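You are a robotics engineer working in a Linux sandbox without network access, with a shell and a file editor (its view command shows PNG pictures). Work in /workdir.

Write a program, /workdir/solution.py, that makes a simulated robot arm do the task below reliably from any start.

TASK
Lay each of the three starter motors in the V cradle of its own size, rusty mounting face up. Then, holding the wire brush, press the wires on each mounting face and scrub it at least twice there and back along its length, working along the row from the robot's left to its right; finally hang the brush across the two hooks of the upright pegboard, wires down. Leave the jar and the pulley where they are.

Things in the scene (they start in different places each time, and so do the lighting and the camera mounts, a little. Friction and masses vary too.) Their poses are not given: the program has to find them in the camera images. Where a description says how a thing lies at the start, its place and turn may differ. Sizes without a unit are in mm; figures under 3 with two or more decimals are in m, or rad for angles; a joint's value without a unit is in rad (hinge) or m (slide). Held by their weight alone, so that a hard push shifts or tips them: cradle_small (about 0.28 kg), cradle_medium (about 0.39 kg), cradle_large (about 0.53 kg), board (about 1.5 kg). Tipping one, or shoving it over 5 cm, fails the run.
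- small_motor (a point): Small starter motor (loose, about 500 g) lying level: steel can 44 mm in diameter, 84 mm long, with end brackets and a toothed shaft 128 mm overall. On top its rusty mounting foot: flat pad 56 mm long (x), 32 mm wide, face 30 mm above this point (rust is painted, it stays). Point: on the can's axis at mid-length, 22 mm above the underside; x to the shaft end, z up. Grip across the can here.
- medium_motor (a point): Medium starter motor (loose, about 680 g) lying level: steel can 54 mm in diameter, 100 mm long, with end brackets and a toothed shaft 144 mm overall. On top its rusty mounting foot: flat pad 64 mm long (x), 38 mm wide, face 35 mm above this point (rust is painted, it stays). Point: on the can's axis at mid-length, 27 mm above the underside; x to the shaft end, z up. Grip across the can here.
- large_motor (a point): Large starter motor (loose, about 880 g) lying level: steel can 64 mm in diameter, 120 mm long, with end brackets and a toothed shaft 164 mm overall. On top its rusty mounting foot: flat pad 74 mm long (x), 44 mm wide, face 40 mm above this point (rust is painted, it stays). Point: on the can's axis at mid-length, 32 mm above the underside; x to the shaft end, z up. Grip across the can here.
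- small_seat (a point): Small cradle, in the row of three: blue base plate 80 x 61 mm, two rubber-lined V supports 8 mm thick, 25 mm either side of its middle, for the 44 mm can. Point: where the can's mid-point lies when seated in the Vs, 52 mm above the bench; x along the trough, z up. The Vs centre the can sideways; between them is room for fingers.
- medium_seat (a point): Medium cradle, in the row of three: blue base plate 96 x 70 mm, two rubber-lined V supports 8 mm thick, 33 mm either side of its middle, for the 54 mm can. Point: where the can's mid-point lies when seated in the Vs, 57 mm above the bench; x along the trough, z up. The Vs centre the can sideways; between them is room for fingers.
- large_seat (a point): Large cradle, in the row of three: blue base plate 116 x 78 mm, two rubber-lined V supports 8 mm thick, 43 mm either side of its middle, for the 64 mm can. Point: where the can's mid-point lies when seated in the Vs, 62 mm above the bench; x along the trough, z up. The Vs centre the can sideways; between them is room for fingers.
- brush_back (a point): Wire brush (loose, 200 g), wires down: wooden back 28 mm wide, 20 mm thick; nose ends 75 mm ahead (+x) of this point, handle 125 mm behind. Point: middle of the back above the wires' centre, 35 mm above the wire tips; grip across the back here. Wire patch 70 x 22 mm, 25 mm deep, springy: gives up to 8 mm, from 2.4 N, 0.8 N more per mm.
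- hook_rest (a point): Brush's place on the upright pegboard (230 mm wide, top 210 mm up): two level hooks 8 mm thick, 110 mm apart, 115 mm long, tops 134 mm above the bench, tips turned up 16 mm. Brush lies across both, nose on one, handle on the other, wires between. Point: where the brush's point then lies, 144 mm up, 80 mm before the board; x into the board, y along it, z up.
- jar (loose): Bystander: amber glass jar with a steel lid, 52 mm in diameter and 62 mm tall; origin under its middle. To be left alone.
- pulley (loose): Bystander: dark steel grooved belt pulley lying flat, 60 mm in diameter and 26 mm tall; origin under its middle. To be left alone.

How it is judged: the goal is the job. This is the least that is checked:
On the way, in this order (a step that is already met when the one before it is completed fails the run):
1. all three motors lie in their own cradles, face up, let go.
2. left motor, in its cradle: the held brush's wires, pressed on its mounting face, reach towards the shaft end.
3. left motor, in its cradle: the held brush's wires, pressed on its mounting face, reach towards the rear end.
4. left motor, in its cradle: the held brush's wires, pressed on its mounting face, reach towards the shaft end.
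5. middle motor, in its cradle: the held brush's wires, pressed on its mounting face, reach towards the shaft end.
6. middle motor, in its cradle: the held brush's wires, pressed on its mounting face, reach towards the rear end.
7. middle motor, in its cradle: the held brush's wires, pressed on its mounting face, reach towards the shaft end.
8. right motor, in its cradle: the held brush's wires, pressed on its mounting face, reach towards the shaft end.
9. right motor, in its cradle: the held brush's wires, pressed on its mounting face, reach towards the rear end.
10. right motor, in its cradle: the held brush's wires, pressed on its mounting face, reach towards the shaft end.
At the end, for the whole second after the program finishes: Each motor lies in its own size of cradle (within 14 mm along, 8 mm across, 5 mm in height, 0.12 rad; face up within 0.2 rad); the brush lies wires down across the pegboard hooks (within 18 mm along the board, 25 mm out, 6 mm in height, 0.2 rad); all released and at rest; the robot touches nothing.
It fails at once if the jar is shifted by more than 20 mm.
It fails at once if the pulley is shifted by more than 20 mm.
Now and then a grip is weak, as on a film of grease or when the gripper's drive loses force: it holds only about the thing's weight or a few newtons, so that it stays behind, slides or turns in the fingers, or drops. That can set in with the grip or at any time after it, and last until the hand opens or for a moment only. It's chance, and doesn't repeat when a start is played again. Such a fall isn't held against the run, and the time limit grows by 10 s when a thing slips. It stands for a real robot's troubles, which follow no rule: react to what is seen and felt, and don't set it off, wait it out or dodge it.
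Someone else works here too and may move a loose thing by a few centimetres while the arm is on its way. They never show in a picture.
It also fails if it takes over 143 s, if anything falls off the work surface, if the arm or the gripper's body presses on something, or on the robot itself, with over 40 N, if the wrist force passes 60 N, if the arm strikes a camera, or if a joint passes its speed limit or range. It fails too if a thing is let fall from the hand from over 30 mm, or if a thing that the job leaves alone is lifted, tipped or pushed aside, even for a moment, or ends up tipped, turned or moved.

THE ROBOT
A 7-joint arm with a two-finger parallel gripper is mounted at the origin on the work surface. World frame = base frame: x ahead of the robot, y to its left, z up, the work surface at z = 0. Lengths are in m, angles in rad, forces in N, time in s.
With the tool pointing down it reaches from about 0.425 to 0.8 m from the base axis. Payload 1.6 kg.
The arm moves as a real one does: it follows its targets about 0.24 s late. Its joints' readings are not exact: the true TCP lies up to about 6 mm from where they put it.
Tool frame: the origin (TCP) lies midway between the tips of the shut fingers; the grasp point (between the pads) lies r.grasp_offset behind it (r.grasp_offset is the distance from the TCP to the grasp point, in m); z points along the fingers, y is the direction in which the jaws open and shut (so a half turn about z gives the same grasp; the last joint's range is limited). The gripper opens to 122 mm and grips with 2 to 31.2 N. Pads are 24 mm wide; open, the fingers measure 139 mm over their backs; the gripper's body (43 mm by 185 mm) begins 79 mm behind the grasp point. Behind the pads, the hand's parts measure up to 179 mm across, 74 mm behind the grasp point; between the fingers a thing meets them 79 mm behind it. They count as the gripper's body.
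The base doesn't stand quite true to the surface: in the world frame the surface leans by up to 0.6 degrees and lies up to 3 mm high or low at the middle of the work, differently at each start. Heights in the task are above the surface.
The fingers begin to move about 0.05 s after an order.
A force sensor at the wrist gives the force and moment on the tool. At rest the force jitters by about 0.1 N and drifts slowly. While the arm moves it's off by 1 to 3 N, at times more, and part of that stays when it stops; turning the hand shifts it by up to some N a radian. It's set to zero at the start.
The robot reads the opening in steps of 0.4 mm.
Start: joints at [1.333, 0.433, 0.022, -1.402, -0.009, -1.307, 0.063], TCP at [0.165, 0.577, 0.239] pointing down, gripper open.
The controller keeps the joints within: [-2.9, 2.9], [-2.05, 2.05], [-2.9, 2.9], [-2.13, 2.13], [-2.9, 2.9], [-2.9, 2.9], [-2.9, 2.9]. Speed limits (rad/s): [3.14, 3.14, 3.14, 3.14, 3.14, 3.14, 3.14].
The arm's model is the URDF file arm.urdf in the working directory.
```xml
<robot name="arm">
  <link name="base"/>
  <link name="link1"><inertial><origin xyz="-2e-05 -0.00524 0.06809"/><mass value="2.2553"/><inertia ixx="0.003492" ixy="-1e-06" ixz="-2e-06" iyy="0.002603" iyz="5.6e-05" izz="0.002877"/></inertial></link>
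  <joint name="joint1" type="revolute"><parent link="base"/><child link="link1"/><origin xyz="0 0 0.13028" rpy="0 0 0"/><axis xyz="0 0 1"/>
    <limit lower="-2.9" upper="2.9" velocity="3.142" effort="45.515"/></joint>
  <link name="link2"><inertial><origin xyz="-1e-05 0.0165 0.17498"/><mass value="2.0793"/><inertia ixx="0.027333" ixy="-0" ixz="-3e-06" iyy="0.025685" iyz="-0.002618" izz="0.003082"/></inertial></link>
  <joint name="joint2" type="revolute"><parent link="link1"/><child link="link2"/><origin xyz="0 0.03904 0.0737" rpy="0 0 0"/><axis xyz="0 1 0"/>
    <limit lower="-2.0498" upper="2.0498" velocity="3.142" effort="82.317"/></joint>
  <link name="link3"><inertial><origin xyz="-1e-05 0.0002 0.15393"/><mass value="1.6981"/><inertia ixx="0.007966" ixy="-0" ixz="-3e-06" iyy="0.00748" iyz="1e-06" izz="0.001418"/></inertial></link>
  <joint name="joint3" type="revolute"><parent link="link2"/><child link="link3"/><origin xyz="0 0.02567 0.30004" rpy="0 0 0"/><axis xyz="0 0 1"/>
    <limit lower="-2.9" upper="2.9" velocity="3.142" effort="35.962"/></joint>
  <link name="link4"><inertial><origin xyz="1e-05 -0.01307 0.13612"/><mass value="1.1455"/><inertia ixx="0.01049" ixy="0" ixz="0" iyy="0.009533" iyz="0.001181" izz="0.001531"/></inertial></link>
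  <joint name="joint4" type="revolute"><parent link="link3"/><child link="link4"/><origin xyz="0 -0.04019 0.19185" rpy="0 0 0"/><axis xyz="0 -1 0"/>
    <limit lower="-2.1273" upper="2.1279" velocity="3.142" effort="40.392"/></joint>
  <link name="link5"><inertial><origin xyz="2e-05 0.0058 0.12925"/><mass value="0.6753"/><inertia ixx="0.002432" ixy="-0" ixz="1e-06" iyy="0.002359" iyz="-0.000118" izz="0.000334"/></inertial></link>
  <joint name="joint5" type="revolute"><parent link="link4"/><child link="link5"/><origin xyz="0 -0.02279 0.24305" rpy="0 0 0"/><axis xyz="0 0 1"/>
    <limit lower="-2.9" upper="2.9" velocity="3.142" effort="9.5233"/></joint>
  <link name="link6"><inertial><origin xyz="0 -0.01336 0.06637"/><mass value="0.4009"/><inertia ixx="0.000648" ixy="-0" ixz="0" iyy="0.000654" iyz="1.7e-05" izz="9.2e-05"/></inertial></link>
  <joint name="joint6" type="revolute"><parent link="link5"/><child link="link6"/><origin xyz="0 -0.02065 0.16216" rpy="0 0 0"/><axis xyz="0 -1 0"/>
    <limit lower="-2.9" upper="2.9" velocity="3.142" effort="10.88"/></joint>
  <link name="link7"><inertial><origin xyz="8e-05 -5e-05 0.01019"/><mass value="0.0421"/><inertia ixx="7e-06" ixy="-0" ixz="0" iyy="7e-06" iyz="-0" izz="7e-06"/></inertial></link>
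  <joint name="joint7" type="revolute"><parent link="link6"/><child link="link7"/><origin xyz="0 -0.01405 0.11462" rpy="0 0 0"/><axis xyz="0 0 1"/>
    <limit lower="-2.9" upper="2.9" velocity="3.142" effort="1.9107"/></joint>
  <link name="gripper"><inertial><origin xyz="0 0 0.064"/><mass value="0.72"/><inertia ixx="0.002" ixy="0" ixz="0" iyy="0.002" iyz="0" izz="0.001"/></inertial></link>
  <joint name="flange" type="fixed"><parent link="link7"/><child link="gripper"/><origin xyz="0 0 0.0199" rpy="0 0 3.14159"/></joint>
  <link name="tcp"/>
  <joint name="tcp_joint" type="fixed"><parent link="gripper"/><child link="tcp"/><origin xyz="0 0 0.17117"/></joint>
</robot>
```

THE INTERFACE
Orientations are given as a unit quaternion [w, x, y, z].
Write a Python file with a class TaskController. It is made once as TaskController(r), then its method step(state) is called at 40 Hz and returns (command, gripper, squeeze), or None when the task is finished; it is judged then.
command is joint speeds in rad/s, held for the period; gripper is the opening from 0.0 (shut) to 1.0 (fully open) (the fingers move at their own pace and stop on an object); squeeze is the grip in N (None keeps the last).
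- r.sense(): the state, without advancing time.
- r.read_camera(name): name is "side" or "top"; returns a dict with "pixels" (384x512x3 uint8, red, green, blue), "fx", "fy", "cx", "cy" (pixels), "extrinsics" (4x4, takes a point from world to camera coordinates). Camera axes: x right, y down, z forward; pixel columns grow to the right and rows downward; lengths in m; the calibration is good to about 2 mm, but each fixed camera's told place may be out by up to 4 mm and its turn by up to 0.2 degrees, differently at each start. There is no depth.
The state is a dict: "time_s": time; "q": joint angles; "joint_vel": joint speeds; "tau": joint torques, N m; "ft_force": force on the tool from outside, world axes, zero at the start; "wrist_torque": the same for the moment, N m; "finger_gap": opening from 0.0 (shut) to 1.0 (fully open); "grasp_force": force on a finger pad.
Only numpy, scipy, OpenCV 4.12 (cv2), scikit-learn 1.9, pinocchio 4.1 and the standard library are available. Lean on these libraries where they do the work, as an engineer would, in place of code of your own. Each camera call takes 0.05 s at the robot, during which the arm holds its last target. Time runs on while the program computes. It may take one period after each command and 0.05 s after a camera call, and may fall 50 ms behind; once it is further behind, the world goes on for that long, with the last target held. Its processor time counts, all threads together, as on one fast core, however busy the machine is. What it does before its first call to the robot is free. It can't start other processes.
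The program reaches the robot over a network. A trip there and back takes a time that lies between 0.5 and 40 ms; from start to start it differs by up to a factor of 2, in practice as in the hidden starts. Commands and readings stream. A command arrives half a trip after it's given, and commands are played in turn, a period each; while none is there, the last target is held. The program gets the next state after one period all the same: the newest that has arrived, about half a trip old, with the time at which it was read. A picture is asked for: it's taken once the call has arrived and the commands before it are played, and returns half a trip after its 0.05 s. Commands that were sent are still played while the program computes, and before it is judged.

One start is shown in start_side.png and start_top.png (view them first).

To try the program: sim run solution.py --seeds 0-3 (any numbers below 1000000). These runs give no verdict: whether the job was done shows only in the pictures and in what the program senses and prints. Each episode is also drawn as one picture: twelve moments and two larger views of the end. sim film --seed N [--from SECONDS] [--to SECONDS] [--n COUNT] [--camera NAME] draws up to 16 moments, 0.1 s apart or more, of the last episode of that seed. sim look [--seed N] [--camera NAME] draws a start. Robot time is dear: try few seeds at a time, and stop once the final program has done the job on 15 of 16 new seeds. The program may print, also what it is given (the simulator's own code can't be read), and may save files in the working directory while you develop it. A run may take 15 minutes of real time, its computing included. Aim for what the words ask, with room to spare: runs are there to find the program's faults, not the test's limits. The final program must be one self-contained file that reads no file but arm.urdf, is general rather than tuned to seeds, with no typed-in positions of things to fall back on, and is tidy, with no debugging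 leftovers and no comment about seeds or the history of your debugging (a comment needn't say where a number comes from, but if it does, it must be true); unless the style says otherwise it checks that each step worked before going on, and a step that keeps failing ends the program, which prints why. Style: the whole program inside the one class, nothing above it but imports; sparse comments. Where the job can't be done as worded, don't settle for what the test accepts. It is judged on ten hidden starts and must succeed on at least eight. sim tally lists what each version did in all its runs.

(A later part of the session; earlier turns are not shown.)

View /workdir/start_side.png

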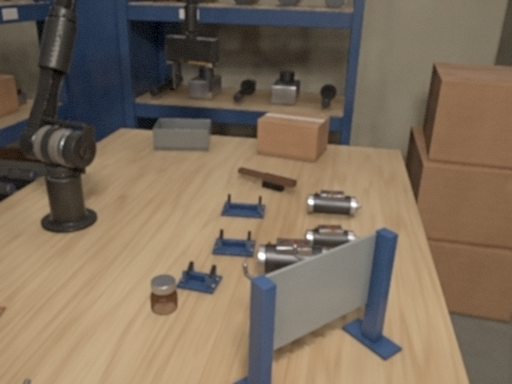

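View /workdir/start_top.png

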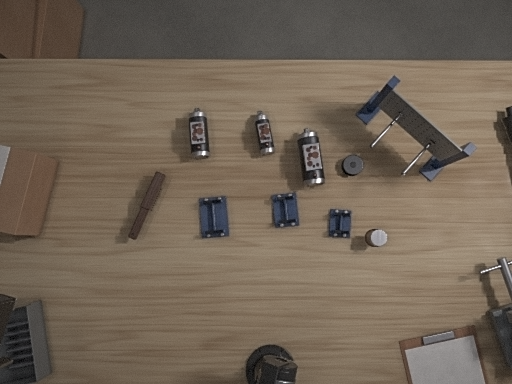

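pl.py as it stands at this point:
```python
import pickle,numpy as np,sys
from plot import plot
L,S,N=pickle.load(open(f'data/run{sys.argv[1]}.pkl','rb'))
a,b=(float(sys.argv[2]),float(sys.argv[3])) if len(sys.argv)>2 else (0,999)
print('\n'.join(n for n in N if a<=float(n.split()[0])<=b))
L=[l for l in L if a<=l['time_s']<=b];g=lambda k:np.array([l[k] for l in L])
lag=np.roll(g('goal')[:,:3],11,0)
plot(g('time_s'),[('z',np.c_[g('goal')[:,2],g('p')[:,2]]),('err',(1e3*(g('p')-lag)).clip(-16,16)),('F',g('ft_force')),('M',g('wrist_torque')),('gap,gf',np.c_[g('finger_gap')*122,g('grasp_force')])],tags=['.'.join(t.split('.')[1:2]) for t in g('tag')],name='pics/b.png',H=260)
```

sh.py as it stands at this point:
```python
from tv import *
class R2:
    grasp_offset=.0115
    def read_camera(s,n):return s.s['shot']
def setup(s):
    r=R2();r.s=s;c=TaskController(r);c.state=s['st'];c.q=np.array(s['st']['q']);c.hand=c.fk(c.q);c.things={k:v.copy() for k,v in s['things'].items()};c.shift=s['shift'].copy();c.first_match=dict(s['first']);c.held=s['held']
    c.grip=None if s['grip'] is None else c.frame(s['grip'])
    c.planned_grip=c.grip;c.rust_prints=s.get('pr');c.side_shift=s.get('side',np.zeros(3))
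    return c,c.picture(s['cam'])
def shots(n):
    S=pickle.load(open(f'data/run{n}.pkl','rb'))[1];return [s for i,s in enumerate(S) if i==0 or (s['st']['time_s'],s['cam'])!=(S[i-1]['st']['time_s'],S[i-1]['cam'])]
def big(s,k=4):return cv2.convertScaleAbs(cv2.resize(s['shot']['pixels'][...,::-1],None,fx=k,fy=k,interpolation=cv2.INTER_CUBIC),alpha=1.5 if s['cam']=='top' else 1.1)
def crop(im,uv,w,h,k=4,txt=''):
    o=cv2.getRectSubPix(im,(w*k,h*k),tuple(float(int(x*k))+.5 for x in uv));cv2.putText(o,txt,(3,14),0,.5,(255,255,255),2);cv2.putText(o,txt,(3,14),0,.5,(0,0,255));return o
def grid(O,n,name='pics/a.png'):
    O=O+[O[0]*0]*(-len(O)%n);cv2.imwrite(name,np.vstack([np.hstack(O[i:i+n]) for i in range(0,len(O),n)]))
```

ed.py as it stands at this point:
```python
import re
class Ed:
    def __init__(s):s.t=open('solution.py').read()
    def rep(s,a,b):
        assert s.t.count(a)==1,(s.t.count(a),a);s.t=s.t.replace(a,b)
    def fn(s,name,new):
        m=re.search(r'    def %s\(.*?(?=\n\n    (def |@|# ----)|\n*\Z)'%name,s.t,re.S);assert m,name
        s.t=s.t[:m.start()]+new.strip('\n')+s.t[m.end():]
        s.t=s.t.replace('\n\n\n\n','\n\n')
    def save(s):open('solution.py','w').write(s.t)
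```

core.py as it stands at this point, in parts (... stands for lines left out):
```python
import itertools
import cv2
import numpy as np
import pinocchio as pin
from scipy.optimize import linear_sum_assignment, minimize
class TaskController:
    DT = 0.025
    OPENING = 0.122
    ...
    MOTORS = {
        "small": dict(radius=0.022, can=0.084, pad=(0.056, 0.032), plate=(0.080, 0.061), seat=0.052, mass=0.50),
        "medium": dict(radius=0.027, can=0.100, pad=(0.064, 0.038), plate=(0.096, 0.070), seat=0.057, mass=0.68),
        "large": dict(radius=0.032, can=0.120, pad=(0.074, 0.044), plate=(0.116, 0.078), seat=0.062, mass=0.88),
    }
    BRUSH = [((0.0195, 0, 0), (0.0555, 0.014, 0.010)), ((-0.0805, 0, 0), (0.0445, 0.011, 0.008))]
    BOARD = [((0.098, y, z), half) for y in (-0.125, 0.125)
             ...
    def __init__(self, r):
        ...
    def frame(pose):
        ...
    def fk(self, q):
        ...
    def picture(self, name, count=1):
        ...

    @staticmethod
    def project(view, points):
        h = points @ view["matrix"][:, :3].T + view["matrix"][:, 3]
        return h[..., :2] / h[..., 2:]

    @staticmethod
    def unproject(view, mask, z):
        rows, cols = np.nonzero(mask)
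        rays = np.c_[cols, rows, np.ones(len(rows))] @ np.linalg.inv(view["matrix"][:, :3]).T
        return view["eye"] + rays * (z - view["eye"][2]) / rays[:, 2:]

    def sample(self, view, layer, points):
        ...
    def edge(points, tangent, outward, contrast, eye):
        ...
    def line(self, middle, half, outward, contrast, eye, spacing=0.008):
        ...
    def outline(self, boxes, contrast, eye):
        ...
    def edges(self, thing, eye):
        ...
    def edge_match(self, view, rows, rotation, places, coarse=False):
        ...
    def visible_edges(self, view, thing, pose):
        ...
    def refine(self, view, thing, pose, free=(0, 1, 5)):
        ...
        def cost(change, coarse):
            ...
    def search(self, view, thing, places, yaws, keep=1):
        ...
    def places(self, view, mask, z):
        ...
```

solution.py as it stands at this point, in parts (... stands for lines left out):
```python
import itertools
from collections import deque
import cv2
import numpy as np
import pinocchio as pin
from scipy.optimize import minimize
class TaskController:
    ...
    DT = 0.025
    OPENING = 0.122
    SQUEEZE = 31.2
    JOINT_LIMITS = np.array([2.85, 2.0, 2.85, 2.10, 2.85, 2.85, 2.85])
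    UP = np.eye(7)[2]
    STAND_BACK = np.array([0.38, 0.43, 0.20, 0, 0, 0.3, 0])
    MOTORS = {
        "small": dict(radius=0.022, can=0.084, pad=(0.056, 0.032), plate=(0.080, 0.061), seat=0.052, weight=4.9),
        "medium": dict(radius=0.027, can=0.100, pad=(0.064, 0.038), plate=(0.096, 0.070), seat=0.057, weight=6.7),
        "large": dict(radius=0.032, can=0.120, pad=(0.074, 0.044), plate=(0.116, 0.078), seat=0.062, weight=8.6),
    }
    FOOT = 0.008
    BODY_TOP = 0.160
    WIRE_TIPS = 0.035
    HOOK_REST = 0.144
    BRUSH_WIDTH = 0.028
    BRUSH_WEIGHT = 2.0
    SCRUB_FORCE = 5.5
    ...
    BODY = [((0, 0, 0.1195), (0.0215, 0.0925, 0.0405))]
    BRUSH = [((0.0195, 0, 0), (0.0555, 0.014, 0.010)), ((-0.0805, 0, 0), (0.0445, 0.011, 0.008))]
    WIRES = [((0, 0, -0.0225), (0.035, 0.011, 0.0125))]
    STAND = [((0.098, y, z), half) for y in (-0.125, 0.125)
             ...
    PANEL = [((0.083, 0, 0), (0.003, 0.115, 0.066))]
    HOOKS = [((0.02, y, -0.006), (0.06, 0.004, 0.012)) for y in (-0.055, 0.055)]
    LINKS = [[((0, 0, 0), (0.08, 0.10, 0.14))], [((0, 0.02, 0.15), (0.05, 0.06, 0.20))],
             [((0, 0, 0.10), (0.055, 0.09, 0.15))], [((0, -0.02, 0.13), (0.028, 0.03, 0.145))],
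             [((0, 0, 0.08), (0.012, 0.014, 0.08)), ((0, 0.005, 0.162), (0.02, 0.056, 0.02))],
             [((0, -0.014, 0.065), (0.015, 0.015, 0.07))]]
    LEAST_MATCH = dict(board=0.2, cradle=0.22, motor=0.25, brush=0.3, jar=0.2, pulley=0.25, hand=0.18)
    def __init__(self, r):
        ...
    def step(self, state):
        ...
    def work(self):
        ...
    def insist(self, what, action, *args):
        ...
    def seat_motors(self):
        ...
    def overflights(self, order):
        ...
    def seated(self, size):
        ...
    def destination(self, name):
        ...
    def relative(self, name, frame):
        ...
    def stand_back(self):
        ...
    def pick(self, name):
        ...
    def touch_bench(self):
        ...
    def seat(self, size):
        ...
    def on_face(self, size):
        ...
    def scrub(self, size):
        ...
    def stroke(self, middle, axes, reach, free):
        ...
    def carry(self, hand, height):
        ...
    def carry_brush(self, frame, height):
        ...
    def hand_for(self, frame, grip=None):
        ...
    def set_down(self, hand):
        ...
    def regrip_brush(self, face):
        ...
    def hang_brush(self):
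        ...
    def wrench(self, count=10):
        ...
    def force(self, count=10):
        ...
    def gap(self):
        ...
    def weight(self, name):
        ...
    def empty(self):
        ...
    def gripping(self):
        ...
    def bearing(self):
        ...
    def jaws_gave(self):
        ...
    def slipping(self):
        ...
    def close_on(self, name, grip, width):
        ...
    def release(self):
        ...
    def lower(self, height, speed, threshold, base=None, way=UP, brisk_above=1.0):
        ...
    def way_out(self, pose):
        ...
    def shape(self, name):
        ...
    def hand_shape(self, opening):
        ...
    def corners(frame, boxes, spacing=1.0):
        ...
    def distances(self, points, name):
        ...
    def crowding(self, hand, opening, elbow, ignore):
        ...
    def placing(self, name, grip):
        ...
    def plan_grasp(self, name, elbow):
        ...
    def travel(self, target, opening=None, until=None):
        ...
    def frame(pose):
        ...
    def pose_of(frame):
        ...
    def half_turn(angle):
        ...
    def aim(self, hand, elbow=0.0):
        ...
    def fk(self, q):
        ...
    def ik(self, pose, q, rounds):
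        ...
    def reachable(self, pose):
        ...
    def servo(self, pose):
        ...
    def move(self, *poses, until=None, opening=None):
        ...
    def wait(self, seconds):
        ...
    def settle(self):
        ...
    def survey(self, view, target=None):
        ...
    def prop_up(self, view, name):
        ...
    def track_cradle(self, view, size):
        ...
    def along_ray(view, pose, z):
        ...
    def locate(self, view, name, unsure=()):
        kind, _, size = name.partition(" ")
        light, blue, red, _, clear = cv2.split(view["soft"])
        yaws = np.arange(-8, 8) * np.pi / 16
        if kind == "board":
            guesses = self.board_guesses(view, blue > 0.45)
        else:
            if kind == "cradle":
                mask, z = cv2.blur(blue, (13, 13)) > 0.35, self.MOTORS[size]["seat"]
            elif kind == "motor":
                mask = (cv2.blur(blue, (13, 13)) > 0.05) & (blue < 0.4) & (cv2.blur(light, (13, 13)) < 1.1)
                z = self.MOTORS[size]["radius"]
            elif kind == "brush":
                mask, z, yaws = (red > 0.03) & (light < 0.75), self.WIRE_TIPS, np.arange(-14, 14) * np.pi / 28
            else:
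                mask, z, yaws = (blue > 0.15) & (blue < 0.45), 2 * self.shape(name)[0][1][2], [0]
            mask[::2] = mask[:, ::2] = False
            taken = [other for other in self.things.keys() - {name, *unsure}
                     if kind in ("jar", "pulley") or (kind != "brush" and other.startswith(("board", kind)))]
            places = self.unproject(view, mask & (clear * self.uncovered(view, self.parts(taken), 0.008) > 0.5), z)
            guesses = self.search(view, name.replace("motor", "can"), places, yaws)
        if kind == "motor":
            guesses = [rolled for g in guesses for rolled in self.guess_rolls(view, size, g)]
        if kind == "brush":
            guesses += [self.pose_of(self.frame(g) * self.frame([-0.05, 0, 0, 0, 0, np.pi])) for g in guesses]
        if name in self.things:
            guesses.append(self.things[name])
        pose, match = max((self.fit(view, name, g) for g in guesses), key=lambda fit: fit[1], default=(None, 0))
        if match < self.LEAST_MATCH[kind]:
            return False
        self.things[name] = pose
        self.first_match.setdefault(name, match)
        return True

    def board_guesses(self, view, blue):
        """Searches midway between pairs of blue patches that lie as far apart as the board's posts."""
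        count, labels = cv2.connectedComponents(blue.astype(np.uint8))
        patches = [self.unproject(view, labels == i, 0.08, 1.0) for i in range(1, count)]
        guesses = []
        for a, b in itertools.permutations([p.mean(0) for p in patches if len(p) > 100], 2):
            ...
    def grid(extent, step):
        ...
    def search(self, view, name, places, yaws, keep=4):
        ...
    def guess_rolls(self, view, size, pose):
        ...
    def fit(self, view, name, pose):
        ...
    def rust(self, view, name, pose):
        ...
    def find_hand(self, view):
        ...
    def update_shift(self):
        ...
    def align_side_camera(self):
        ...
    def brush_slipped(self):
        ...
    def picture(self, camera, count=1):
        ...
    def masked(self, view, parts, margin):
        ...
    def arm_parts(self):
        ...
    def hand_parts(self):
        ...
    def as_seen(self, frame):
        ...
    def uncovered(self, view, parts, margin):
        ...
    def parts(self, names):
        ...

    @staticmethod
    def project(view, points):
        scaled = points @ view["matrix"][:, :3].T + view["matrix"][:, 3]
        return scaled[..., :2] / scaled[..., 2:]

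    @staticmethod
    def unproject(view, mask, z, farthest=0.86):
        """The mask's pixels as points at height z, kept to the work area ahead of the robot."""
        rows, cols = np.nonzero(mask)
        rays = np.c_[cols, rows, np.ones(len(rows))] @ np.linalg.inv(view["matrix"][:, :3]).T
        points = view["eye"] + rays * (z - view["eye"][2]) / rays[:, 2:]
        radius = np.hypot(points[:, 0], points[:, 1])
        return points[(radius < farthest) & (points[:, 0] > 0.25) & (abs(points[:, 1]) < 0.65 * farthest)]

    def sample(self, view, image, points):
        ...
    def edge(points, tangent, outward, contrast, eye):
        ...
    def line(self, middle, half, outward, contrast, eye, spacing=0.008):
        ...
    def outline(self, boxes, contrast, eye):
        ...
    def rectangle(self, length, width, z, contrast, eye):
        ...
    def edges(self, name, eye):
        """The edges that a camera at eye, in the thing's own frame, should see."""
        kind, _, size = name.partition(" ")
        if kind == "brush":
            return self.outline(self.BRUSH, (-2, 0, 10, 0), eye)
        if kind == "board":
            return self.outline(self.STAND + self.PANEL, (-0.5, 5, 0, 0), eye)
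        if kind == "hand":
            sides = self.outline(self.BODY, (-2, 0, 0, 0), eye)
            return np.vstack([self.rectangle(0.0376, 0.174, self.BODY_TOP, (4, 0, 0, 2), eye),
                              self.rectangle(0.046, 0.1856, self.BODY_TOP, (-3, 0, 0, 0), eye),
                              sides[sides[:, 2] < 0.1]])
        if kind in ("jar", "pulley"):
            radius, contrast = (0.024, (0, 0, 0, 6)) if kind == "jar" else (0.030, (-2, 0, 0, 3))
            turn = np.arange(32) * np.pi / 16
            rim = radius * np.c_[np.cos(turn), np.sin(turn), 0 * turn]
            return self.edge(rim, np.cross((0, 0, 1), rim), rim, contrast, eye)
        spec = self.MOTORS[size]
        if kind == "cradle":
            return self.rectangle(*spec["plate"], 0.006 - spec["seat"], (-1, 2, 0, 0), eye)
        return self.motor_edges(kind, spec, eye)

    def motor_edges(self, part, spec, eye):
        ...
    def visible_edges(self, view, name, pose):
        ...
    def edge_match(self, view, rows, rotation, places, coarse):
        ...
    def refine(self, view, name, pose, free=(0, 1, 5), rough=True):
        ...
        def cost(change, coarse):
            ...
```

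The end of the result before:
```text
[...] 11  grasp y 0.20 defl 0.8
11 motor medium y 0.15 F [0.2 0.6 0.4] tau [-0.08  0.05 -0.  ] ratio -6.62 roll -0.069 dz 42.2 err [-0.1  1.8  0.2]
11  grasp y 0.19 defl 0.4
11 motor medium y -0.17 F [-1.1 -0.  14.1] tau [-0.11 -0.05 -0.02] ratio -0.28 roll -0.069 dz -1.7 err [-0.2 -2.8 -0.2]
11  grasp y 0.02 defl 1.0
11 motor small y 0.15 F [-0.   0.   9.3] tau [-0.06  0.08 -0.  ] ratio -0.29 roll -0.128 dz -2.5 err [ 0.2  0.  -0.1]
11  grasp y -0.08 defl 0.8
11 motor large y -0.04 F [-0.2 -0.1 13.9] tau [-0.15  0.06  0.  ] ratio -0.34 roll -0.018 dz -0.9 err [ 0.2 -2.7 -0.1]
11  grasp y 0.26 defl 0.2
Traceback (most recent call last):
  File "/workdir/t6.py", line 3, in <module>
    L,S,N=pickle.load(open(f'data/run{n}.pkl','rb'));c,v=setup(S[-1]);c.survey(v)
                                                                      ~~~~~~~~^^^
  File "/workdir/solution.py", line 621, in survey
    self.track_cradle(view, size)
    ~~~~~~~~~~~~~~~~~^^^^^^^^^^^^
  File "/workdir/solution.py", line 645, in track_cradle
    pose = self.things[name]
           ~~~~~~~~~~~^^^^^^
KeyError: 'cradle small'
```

```bash
cd /workdir; for s in 9 10 11 12; do cp data/run$s.pkl data/runD$s.pkl; done; python pl.py D10 24 45; python pl.py D9 36 66; cat > t8.py <<'E'
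from sh import *
O=[]
for a in sys.argv[1:]:
    n,t=a.split(':');s=[s for s in shots(n) if s['cam']=='top' and s['st']['time_s']>=float(t) and ('stand_back' in s['tag'] or t=='0')][0];c,v=setup(s);im=big(s,3)
    if c.things:c.survey(v)
    for k,p in c.things.items():draw(c,v,im,k,p,3)
    O.append(crop(im,(300,175),330 if c.things else 330,210,3,a) if c.things else crop(im,(345,175),330,210,3,a))
grid(O,2)
E
python t8.py D9:36 D10:24 D11:11 D12:0; sim film --seed 10 --from 23.8 --to 33 --n 12
```

View /workdir/pics/a.png

```text
25.0 shift [-2.6 -3.8  6.6] seat.carry.settle 0.43
27.8 locate motor medium True [ 0.382  0.047  0.027  1.831  0.    -0.233] moved 240.9
30.1 shift [-3.1 -3.6  6.6] pick.settle 0.33
30.1 grasp motor medium [ 0.     0.     0.004 -1.571  0.    -0.05 ] [0.062 0.084] 0.10s
35.0 locate motor medium True [ 0.382  0.047  0.027  1.851  0.    -0.221] moved 32.0
37.3 shift [-3.2 -3.5  6.6] pick.settle 0.33
37.3 grasp motor medium [ 0.     0.     0.004 -1.571  0.    -0.05 ] [0.062 0.084] 0.10s
42.3 locate motor medium True [ 0.382  0.047  0.027  1.887  0.    -0.222] moved 32.0
44.7 shift [-3.2 -3.5  6.6] pick.settle 0.34
44.7 grasp motor medium [ 0.     0.     0.004 -1.571  0.    -0.05 ] [0.062 0.084] 0.10s
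37.3 shift [-6.3 -4.   2.7] seat.carry.settle 0.38
40.3 locate motor small True [ 0.51  -0.098  0.022 -0.097  0.     0.106] moved 162.3
42.7 shift [-5.7 -3.7  2.7] pick.settle 0.33
42.7 grasp motor small [0.   0.   0.   0.   0.05 0.  ] [0.044 0.066] 0.02s
48.2 shift [-6.4 -3.9  2.7] seat.carry.settle 0.36
55.4 shift [-6.5 -3.8  2.7] pick.settle 0.36
55.4 grasp motor small [0.    0.    0.    0.162 0.148 0.024] [0.044 0.066] 0.04s
60.4 shift [-6.4 -3.7  2.7] seat.carry.settle 0.34
picture: /workdir/pics/part_0_10.png
```

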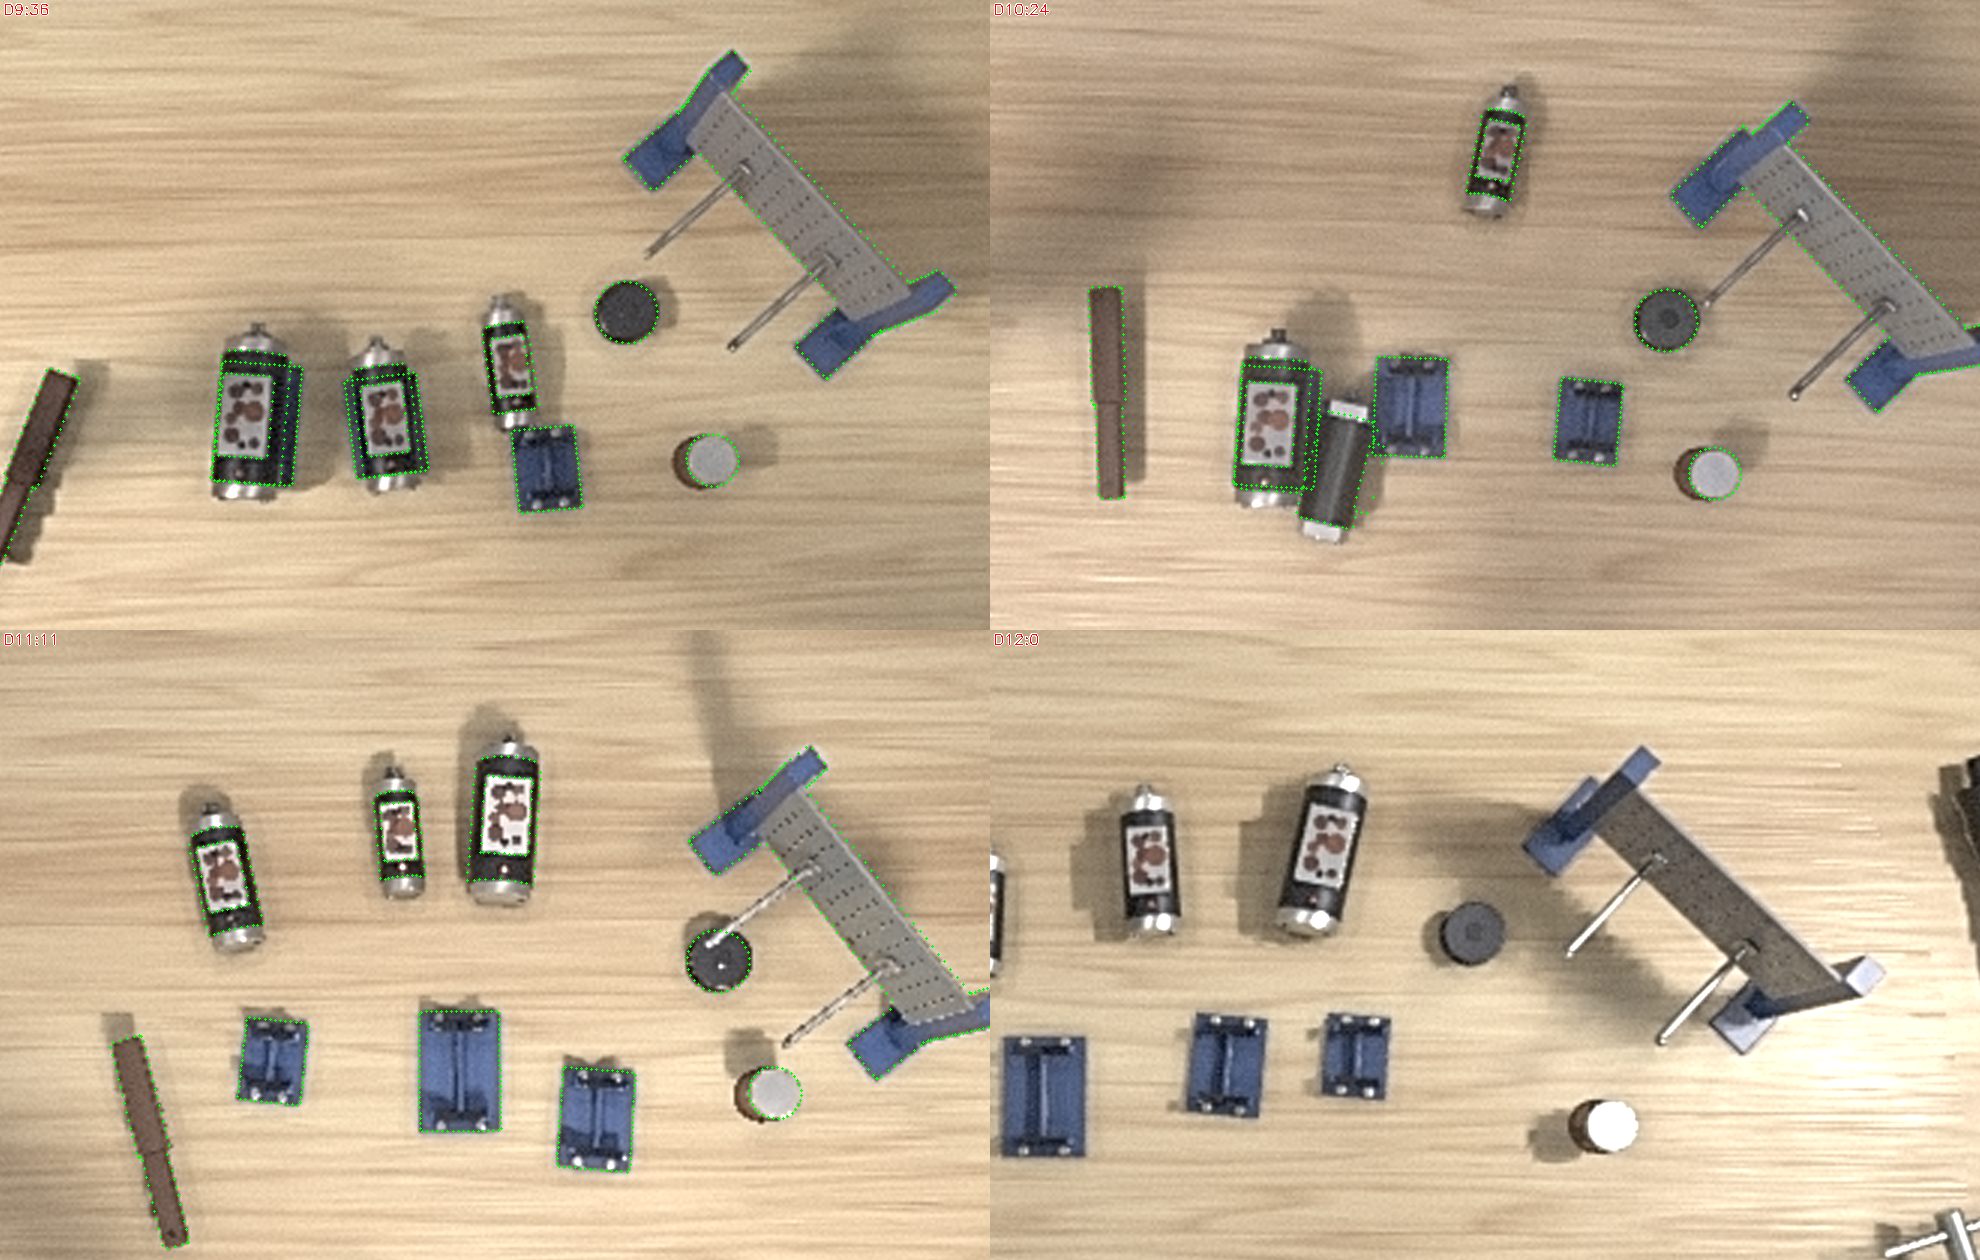

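```bash
cd /workdir; cat > e5.py <<'E'
from ed import Ed
e=Ed()
e.rep("self.board_guesses(view, blue > 0.45)","self.board_guesses(view, (blue > 0.1) & (clear > 0.5))")
e.fn('board_guesses','''
    def board_guesses(self, view, mask):
        """Searches around each patch that is not bench-coloured and is about as long as the board."""
        solid = cv2.morphologyEx(mask.astype(np.uint8), cv2.MORPH_OPEN, np.ones((7, 7), np.uint8))
        count, labels = cv2.connectedComponents(solid)
        guesses = []
        for patch in (self.unproject(view, labels == i, 0.12) for i in range(1, count)):
            if len(patch) < 500:
                continue
            spread, axes = np.linalg.eigh(np.cov(patch[:, :2].T))
            middle = patch.mean(0)[:2]
            inward = axes[:, 0] * np.sign(axes[:, 0] @ middle)
            if spread[1] > 0.05 ** 2:
                places = np.r_[middle - self.PANEL[0][0][0] * inward, self.HOOK_REST] + self.grid(0.06, 0.006)
                guesses += self.search(view, "board", places, np.arctan2(*inward[::-1]) + np.arange(-8, 9) * 0.05, 2)
        return guesses
''')
e.rep("def unproject(view, mask, z, farthest=0.86)","def unproject(view, mask, z)")
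e.rep("(radius < farthest) & (points[:, 0] > 0.25) & (abs(points[:, 1]) < 0.65 * farthest)","(radius < 0.85) & (points[:, 0] > 0.25) & (abs(points[:, 1]) < 0.56)")
e.rep("0.0376, 0.174,","0.0375, 0.173,");e.rep("0.046, 0.1856,","0.046, 0.1846,")
e.save()
E
python e5.py; time (for s in $(seq 12 91); do sim look --seed $s --camera top >/dev/null; done); ls pics | grep look | head -3; python -c "
import cv2,glob;print(cv2.imread(sorted(glob.glob('pics/look*12*'))[0]).shape)"
cat > t9.py <<'E'
from sh import *
O=[]
for n,t in(('D9',52),('D9',64),('D11',90),('D11',0)):
    S=shots(n);s=[s for s in S if s['cam']=='top' and s['st']['time_s']>=t and ('stand_back' in s['tag'] or t==0)][0];c,v=setup(s);im=big(s,10)
    if t:c.survey(v)
    else:c.things=S[1]['things']
    p=c.things['motor small'];print(p,c.refine(v,'motor small',p,(0,3)));draw(c,v,im,'motor small',p*(1,1,1,0,1,1),10);draw(c,v,im,'cradle small',c.things['cradle small'],10,(0,255,255))
    O.append(crop(im,c.project(v,p[:3]),44,60,10))
grid(O,4)
E
python t9.py
```

View /workdir/pics/a.png

```text
look_1.png
look_10.png
look_11.png
(384, 512, 3)
[ 0.414 -0.132  0.052 -0.15   0.     0.163] (array([ 0.414, -0.132,  0.052, -0.203,  0.   ,  0.163]), np.float64(0.4301984858828175))
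[ 0.41  -0.133  0.052  0.009  0.     0.173] (array([ 0.41 , -0.133,  0.052, -0.033,  0.   ,  0.173]), np.float64(0.4767007839506331))
[ 0.446  0.148  0.052 -0.119  0.    -0.107] (array([ 0.447,  0.148,  0.052, -0.118,  0.   , -0.107]), np.float64(0.5044911279998482))
[ 0.662  0.024  0.022 -0.02   0.     0.084] (array([ 0.662,  0.024,  0.022, -0.012,  0.   ,  0.084]), np.float64(0.5357099062481256))

real	2m19.072s
user	0m2.221s
sys	0m0.602s
```

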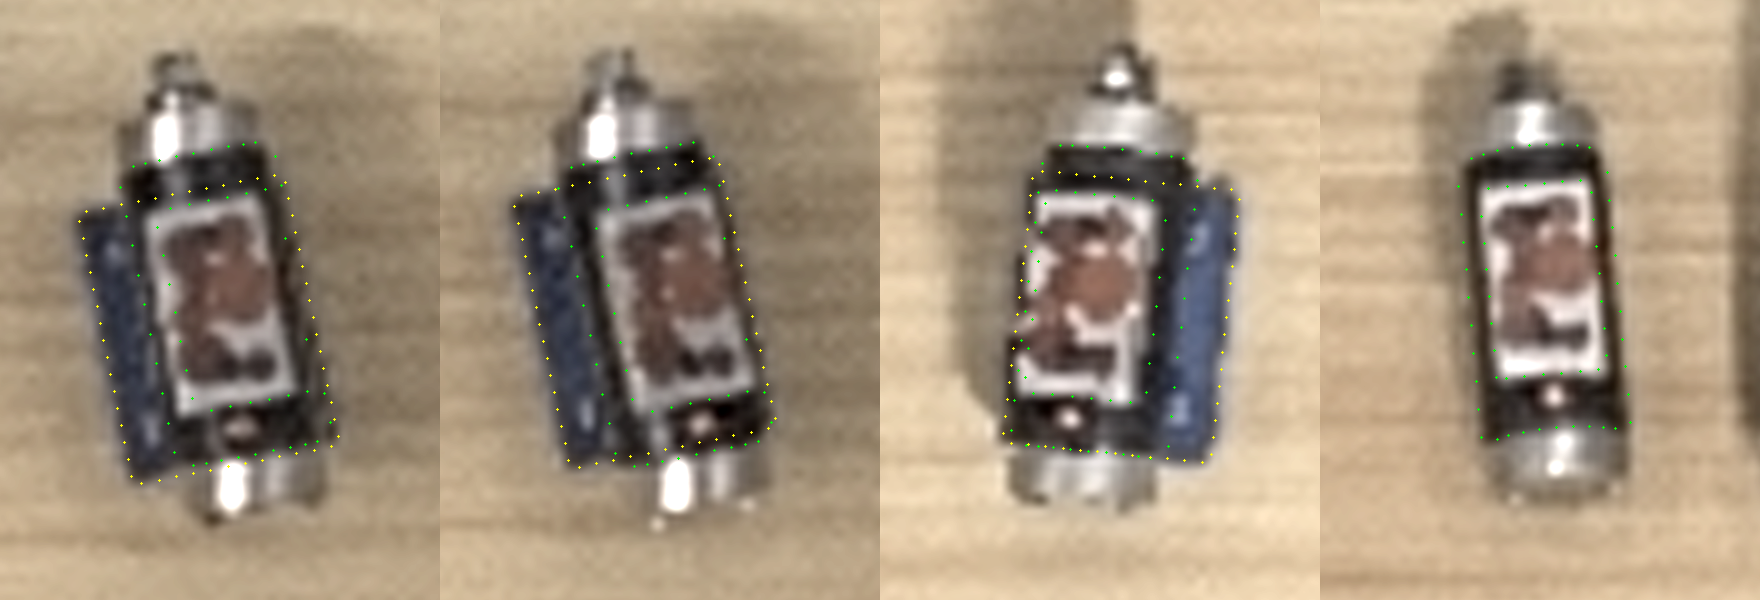

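```bash
cd /workdir; ls pics | grep -c look; cat > tl.py <<'E'
from sh import *
d=pickle.load(open('data/s9.pkl','rb'));O=[];M=[]
class R3:
    grasp_offset=.0115
    def read_camera(s,n):return dict(d['top'][0],pixels=s.im) if n=='top' else d['side'][0]
for i in range(3,83):
    r=R3();r.im=cv2.imread(f'pics/look_{i}.png')[...,::-1];c=TaskController(r);c.align_side_camera=lambda:0;t=time.process_time();c.step(d['st']);t=time.process_time()-t
    m=list(c.first_match.values());T=c.things
    ok=len(m)==10 and all(abs(T['motor '+z][3])<.15 and abs(T['motor '+z][5])<.35 and .56<T['motor '+z][0]<.75 and -.2<T['motor '+z][1]<.33 and abs(T['cradle '+z][5])<.2 and abs(T['cradle '+z][1])<.28 for z in c.MOTORS) and abs(T['brush'][5])<.5 and T['jar'][0]<.5 and T['jar'][1]<-.18 and T['pulley'][1]<-.15
    if len(m)==10:M.append(m+[t]+list(T['board'][[0,1,5]]))
    v=c.picture('top');im=cv2.convertScaleAbs(cv2.resize(r.im[...,::-1],None,fx=2,fy=2,interpolation=cv2.INTER_CUBIC),alpha=1.3)
    for n,p in T.items():draw(c,v,im,n,p,2)
    O.append((ok*min(np.array(m)/[.42,.37,.36,.36,.52,.51,.49,.51,.3,.3][:len(m)],default=0),crop(im,(305,160),380,210,2,str(i+9))))
    if not ok:print(i+9,np.array(m),{k:p[[0,1,3,5]] for k,p in T.items()})
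M=np.array(M);print(M.min(0),np.median(M,0),M.max(0),sep='\n')
O.sort(key=lambda o:o[0]);grid([o[1] for o in O[:8]],2)
E
OMP_NUM_THREADS=1 python tl.py
```

View /workdir/pics/a.png

```text
82
14 [0.339 0.381 0.365 0.355 0.557 0.575 0.524 0.437 0.28  0.398] {'board': array([ 0.539, -0.333,  0.   , -0.788]), 'cradle large': array([ 0.436,  0.162,  0.   , -0.149]), 'cradle medium': array([ 0.45 , -0.192,  0.   , -0.004]), 'cradle small': array([0.499, 0.046, 0.   , 0.038]), 'motor large': array([ 0.679,  0.222,  0.003, -0.274]), 'motor medium': array([0.678, 0.101, 0.012, 0.152]), 'motor small': array([ 0.617, -0.12 ,  0.194,  0.083]), 'brush': array([0.495, 0.37 , 0.   , 0.278]), 'pulley': array([ 0.554, -0.261,  0.   , -0.101]), 'jar': array([ 0.409, -0.301,  0.   , -0.059])}
15 [0.29  0.304 0.289 0.279 0.526 0.502 0.523 0.481 0.418] {'board': array([ 0.594, -0.392,  0.   , -0.946]), 'cradle large': array([0.44 , 0.005, 0.   , 0.036]), 'cradle medium': array([ 0.436, -0.181,  0.   , -0.083]), 'cradle small': array([ 0.526,  0.129,  0.   , -0.148]), 'motor large': array([0.66 , 0.214, 0.036, 0.097]), 'motor medium': array([ 0.643, -0.118,  0.422, -0.041]), 'motor small': array([ 0.666,  0.029,  0.045, -0.093]), 'brush': array([ 0.469,  0.27 ,  0.   , -0.179]), 'jar': array([ 0.41 , -0.278,  0.   ,  0.007])}
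Giving up: cannot find the board.
16 [] {}
Giving up: cannot find the board.
19 [] {}
Giving up: cannot find the board.
21 [] {}
Giving up: cannot find the board.
28 [] {}
30 [0.344 0.361 0.328 0.343 0.535 0.536 0.254 0.473 0.433] {'board': array([ 0.564, -0.252,  0.   , -0.872]), 'cradle large': array([0.449, 0.013, 0.   , 0.038]), 'cradle medium': array([ 0.439,  0.144,  0.   , -0.099]), 'cradle small': array([ 0.438, -0.13 ,  0.   ,  0.03 ]), 'motor large': array([ 0.619,  0.067, -0.006, -0.029]), 'motor medium': array([ 0.619,  0.243, -0.016, -0.185]), 'motor small': array([ 0.586, -0.254,  2.317,  0.712]), 'brush': array([ 0.419,  0.285,  0.   , -0.171]), 'jar': array([ 0.388, -0.26 ,  0.   ,  0.039])}
31 [0.421 0.39  0.382 0.363 0.556 0.543 0.519 0.484 0.401 0.373] {'board': array([ 0.534, -0.294,  0.   , -0.843]), 'cradle large': array([0.441, 0.182, 0.   , 0.073]), 'cradle medium': array([ 0.482,  0.024,  0.   , -0.123]), 'cradle small': array([ 0.455, -0.093,  0.   , -0.044]), 'motor large': array([0.687, 0.106, 0.044, 0.033]), 'motor medium': array([ 0.616, -0.063, -0.037,  0.151]), 'motor small': array([ 0.587,  0.231,  0.026, -0.157]), 'brush': array([ 0.534,  0.351,  0.   , -0.566]), 'pulley': array([ 0.543, -0.191,  0.   ,  0.138]), 'jar': array([ 0.419, -0.23 ,  0.   , -0.075])}
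39 [0.293 0.357 0.358 0.344 0.586 0.602 0.547 0.563 0.447] {'board': array([ 0.595, -0.298,  0.   , -0.832]), 'cradle large': array([ 0.404, -0.142,  0.   ,  0.018]), 'cradle medium': array([ 0.469,  0.142,  0.   , -0.08 ]), 'cradle small': array([ 0.457, -0.023,  0.   , -0.065]), 'motor large': array([ 0.643, -0.109,  0.042,  0.122]), 'motor medium': array([ 0.612,  0.023,  0.017, -0.127]), 'motor small': array([0.679, 0.237, 0.067, 0.234]), 'brush': array([ 0.404,  0.308,  0.   , -0.169]), 'jar': array([ 0.427, -0.255,  0.   ,  0.001])}
41 [0.274 0.31  0.34  0.299 0.53  0.623 0.502 0.518 0.381] {'board': array([ 0.532, -0.287,  0.   , -0.776]), 'cradle large': array([0.458, 0.008, 0.   , 0.057]), 'cradle medium': array([ 0.428,  0.19 ,  0.   , -0.008]), 'cradle small': array([ 0.464, -0.142,  0.   ,  0.046]), 'motor large': array([0.665, 0.276, 0.034, 0.193]), 'motor medium': array([ 0.671, -0.044, -0.006, -0.142]), 'motor small': array([ 0.606,  0.046, -0.01 ,  0.181]), 'brush': array([ 0.418,  0.38 ,  0.   , -0.243]), 'jar': array([ 0.461, -0.281,  0.   ,  0.134])}
44 [0.44  0.402 0.386 0.379 0.549 0.544 0.518 0.63  0.282 0.436] {'board': array([ 0.52 , -0.3  ,  0.   , -0.774]), 'cradle large': array([ 0.39 , -0.206,  0.   , -0.025]), 'cradle medium': array([ 0.413,  0.166,  0.   , -0.033]), 'cradle small': array([ 0.441, -0.04 ,  0.   ,  0.122]), 'motor large': array([ 0.634,  0.033, -0.014, -0.149]), 'motor medium': array([ 0.635,  0.249,  0.002, -0.148]), 'motor small': array([ 0.653, -0.124, -0.   ,  0.154]), 'brush': array([0.465, 0.356, 0.   , 0.075]), 'pulley': array([ 0.432, -0.317,  0.   , -0.183]), 'jar': array([ 0.561, -0.272,  0.   , -0.052])}
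48 [0.399 0.383 0.377 0.371 0.49  0.517 0.484 0.487 0.28  0.323] {'board': array([ 0.486, -0.367,  0.   , -0.778]), 'cradle large': array([ 0.453, -0.05 ,  0.   , -0.152]), 'cradle medium': array([ 0.479, -0.196,  0.   , -0.045]), 'cradle small': array([ 0.439,  0.128,  0.   , -0.01 ]), 'motor large': array([ 0.634, -0.091, -0.029,  0.039]), 'motor medium': array([0.7  , 0.15 , 0.005, 0.078]), 'motor small': array([ 0.633,  0.016, -0.051,  0.038]), 'brush': array([0.414, 0.307, 0.   , 0.399]), 'pulley': array([ 0.424, -0.291,  0.   , -0.177]), 'jar': array([ 0.545, -0.37 ,  0.   , -0.199])}
Giving up: cannot find the board.
50 [] {}
Giving up: cannot find the board.
52 [] {}
53 [0.314 0.356 0.331 0.36  0.554 0.553 0.498 0.414 0.473] {'board': array([ 0.619, -0.326,  0.   , -0.976]), 'cradle large': array([ 0.478, -0.019,  0.   , -0.043]), 'cradle medium': array([ 0.51 , -0.167,  0.   ,  0.045]), 'cradle small': array([0.429, 0.217, 0.   , 0.11 ]), 'motor large': array([0.726, 0.07 , 0.023, 0.138]), 'motor medium': array([ 0.652,  0.319, -0.013, -0.22 ]), 'motor small': array([ 0.722, -0.069, -0.042,  0.085]), 'brush': array([0.473, 0.365, 0.   , 0.266]), 'jar': array([ 0.406, -0.262,  0.   ,  0.019])}
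57 [0.436 0.39  0.347 0.358 0.536 0.544 0.508 0.508 0.265 0.3  ] {'board': array([ 0.503, -0.289,  0.   , -0.797]), 'cradle large': array([ 0.471, -0.058,  0.   , -0.029]), 'cradle medium': array([ 0.46 , -0.219,  0.   ,  0.039]), 'cradle small': array([ 0.499,  0.073,  0.   , -0.054]), 'motor large': array([ 0.695, -0.157, -0.046, -0.013]), 'motor medium': array([ 0.643,  0.009, -0.004, -0.09 ]), 'motor small': array([ 0.647,  0.175, -0.02 , -0.228]), 'brush': array([0.476, 0.377, 0.   , 0.127]), 'pulley': array([ 0.37 , -0.303,  0.   ,  0.119]), 'jar': array([ 0.553, -0.278,  0.   ,  0.011])}
Giving up: cannot find the board.
60 [] {}
Giving up: cannot find the board.
61 [] {}
66 [0.413 0.301 0.347 0.349 0.584 0.553 0.253 0.5   0.321 0.406] {'board': array([ 0.569, -0.387,  0.   , -0.808]), 'cradle large': array([ 0.41 , -0.208,  0.   , -0.033]), 'cradle medium': array([ 0.412,  0.193,  0.   , -0.041]), 'cradle small': array([ 0.462, -0.003,  0.   , -0.007]), 'motor large': array([ 0.637,  0.066, -0.008,  0.185]), 'motor medium': array([ 0.661, -0.106, -0.054,  0.035]), 'motor small': array([ 0.372, -0.2  ,  1.355, -1.601]), 'brush': array([0.491, 0.382, 0.   , 0.363]), 'pulley': array([ 0.581, -0.276,  0.   , -0.036]), 'jar': array([ 0.427, -0.322,  0.   ,  0.113])}
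Giving up: cannot find the board.
68 [] {}
Giving up: cannot find the board.
70 [] {}
Giving up: cannot find the cradle large.
71 [0.373] {'board': array([ 0.571, -0.335,  0.   , -0.893])}
73 [0.328 0.366 0.346 0.344 0.551 0.563 0.533 0.451 0.413] {'board': array([ 0.532, -0.388,  0.   , -0.982]), 'cradle large': array([ 0.467, -0.079,  0.   , -0.128]), 'cradle medium': array([ 0.44 ,  0.096,  0.   , -0.121]), 'cradle small': array([ 0.473, -0.21 ,  0.   ,  0.081]), 'motor large': array([0.647, 0.153, 0.007, 0.051]), 'motor medium': array([ 0.645,  0.026, -0.015,  0.182]), 'motor small': array([ 0.61 , -0.147, -0.067,  0.083]), 'brush': array([0.477, 0.249, 0.   , 0.406]), 'jar': array([ 0.394, -0.312,  0.   ,  0.043])}
Giving up: cannot find the board.
76 [] {}
[ 0.288  0.301  0.269  0.251  0.456  0.417  0.253  0.359  0.257  0.284  0.955  0.486 -0.387 -1.028]
[ 0.385  0.369  0.356  0.349  0.524  0.513  0.498  0.477  0.337  0.406  1.015  0.569 -0.312 -0.872]
[ 0.446  0.404  0.398  0.379  0.626  0.593  0.588  0.63   0.403  0.47   1.091  0.645 -0.25  -0.736]
```

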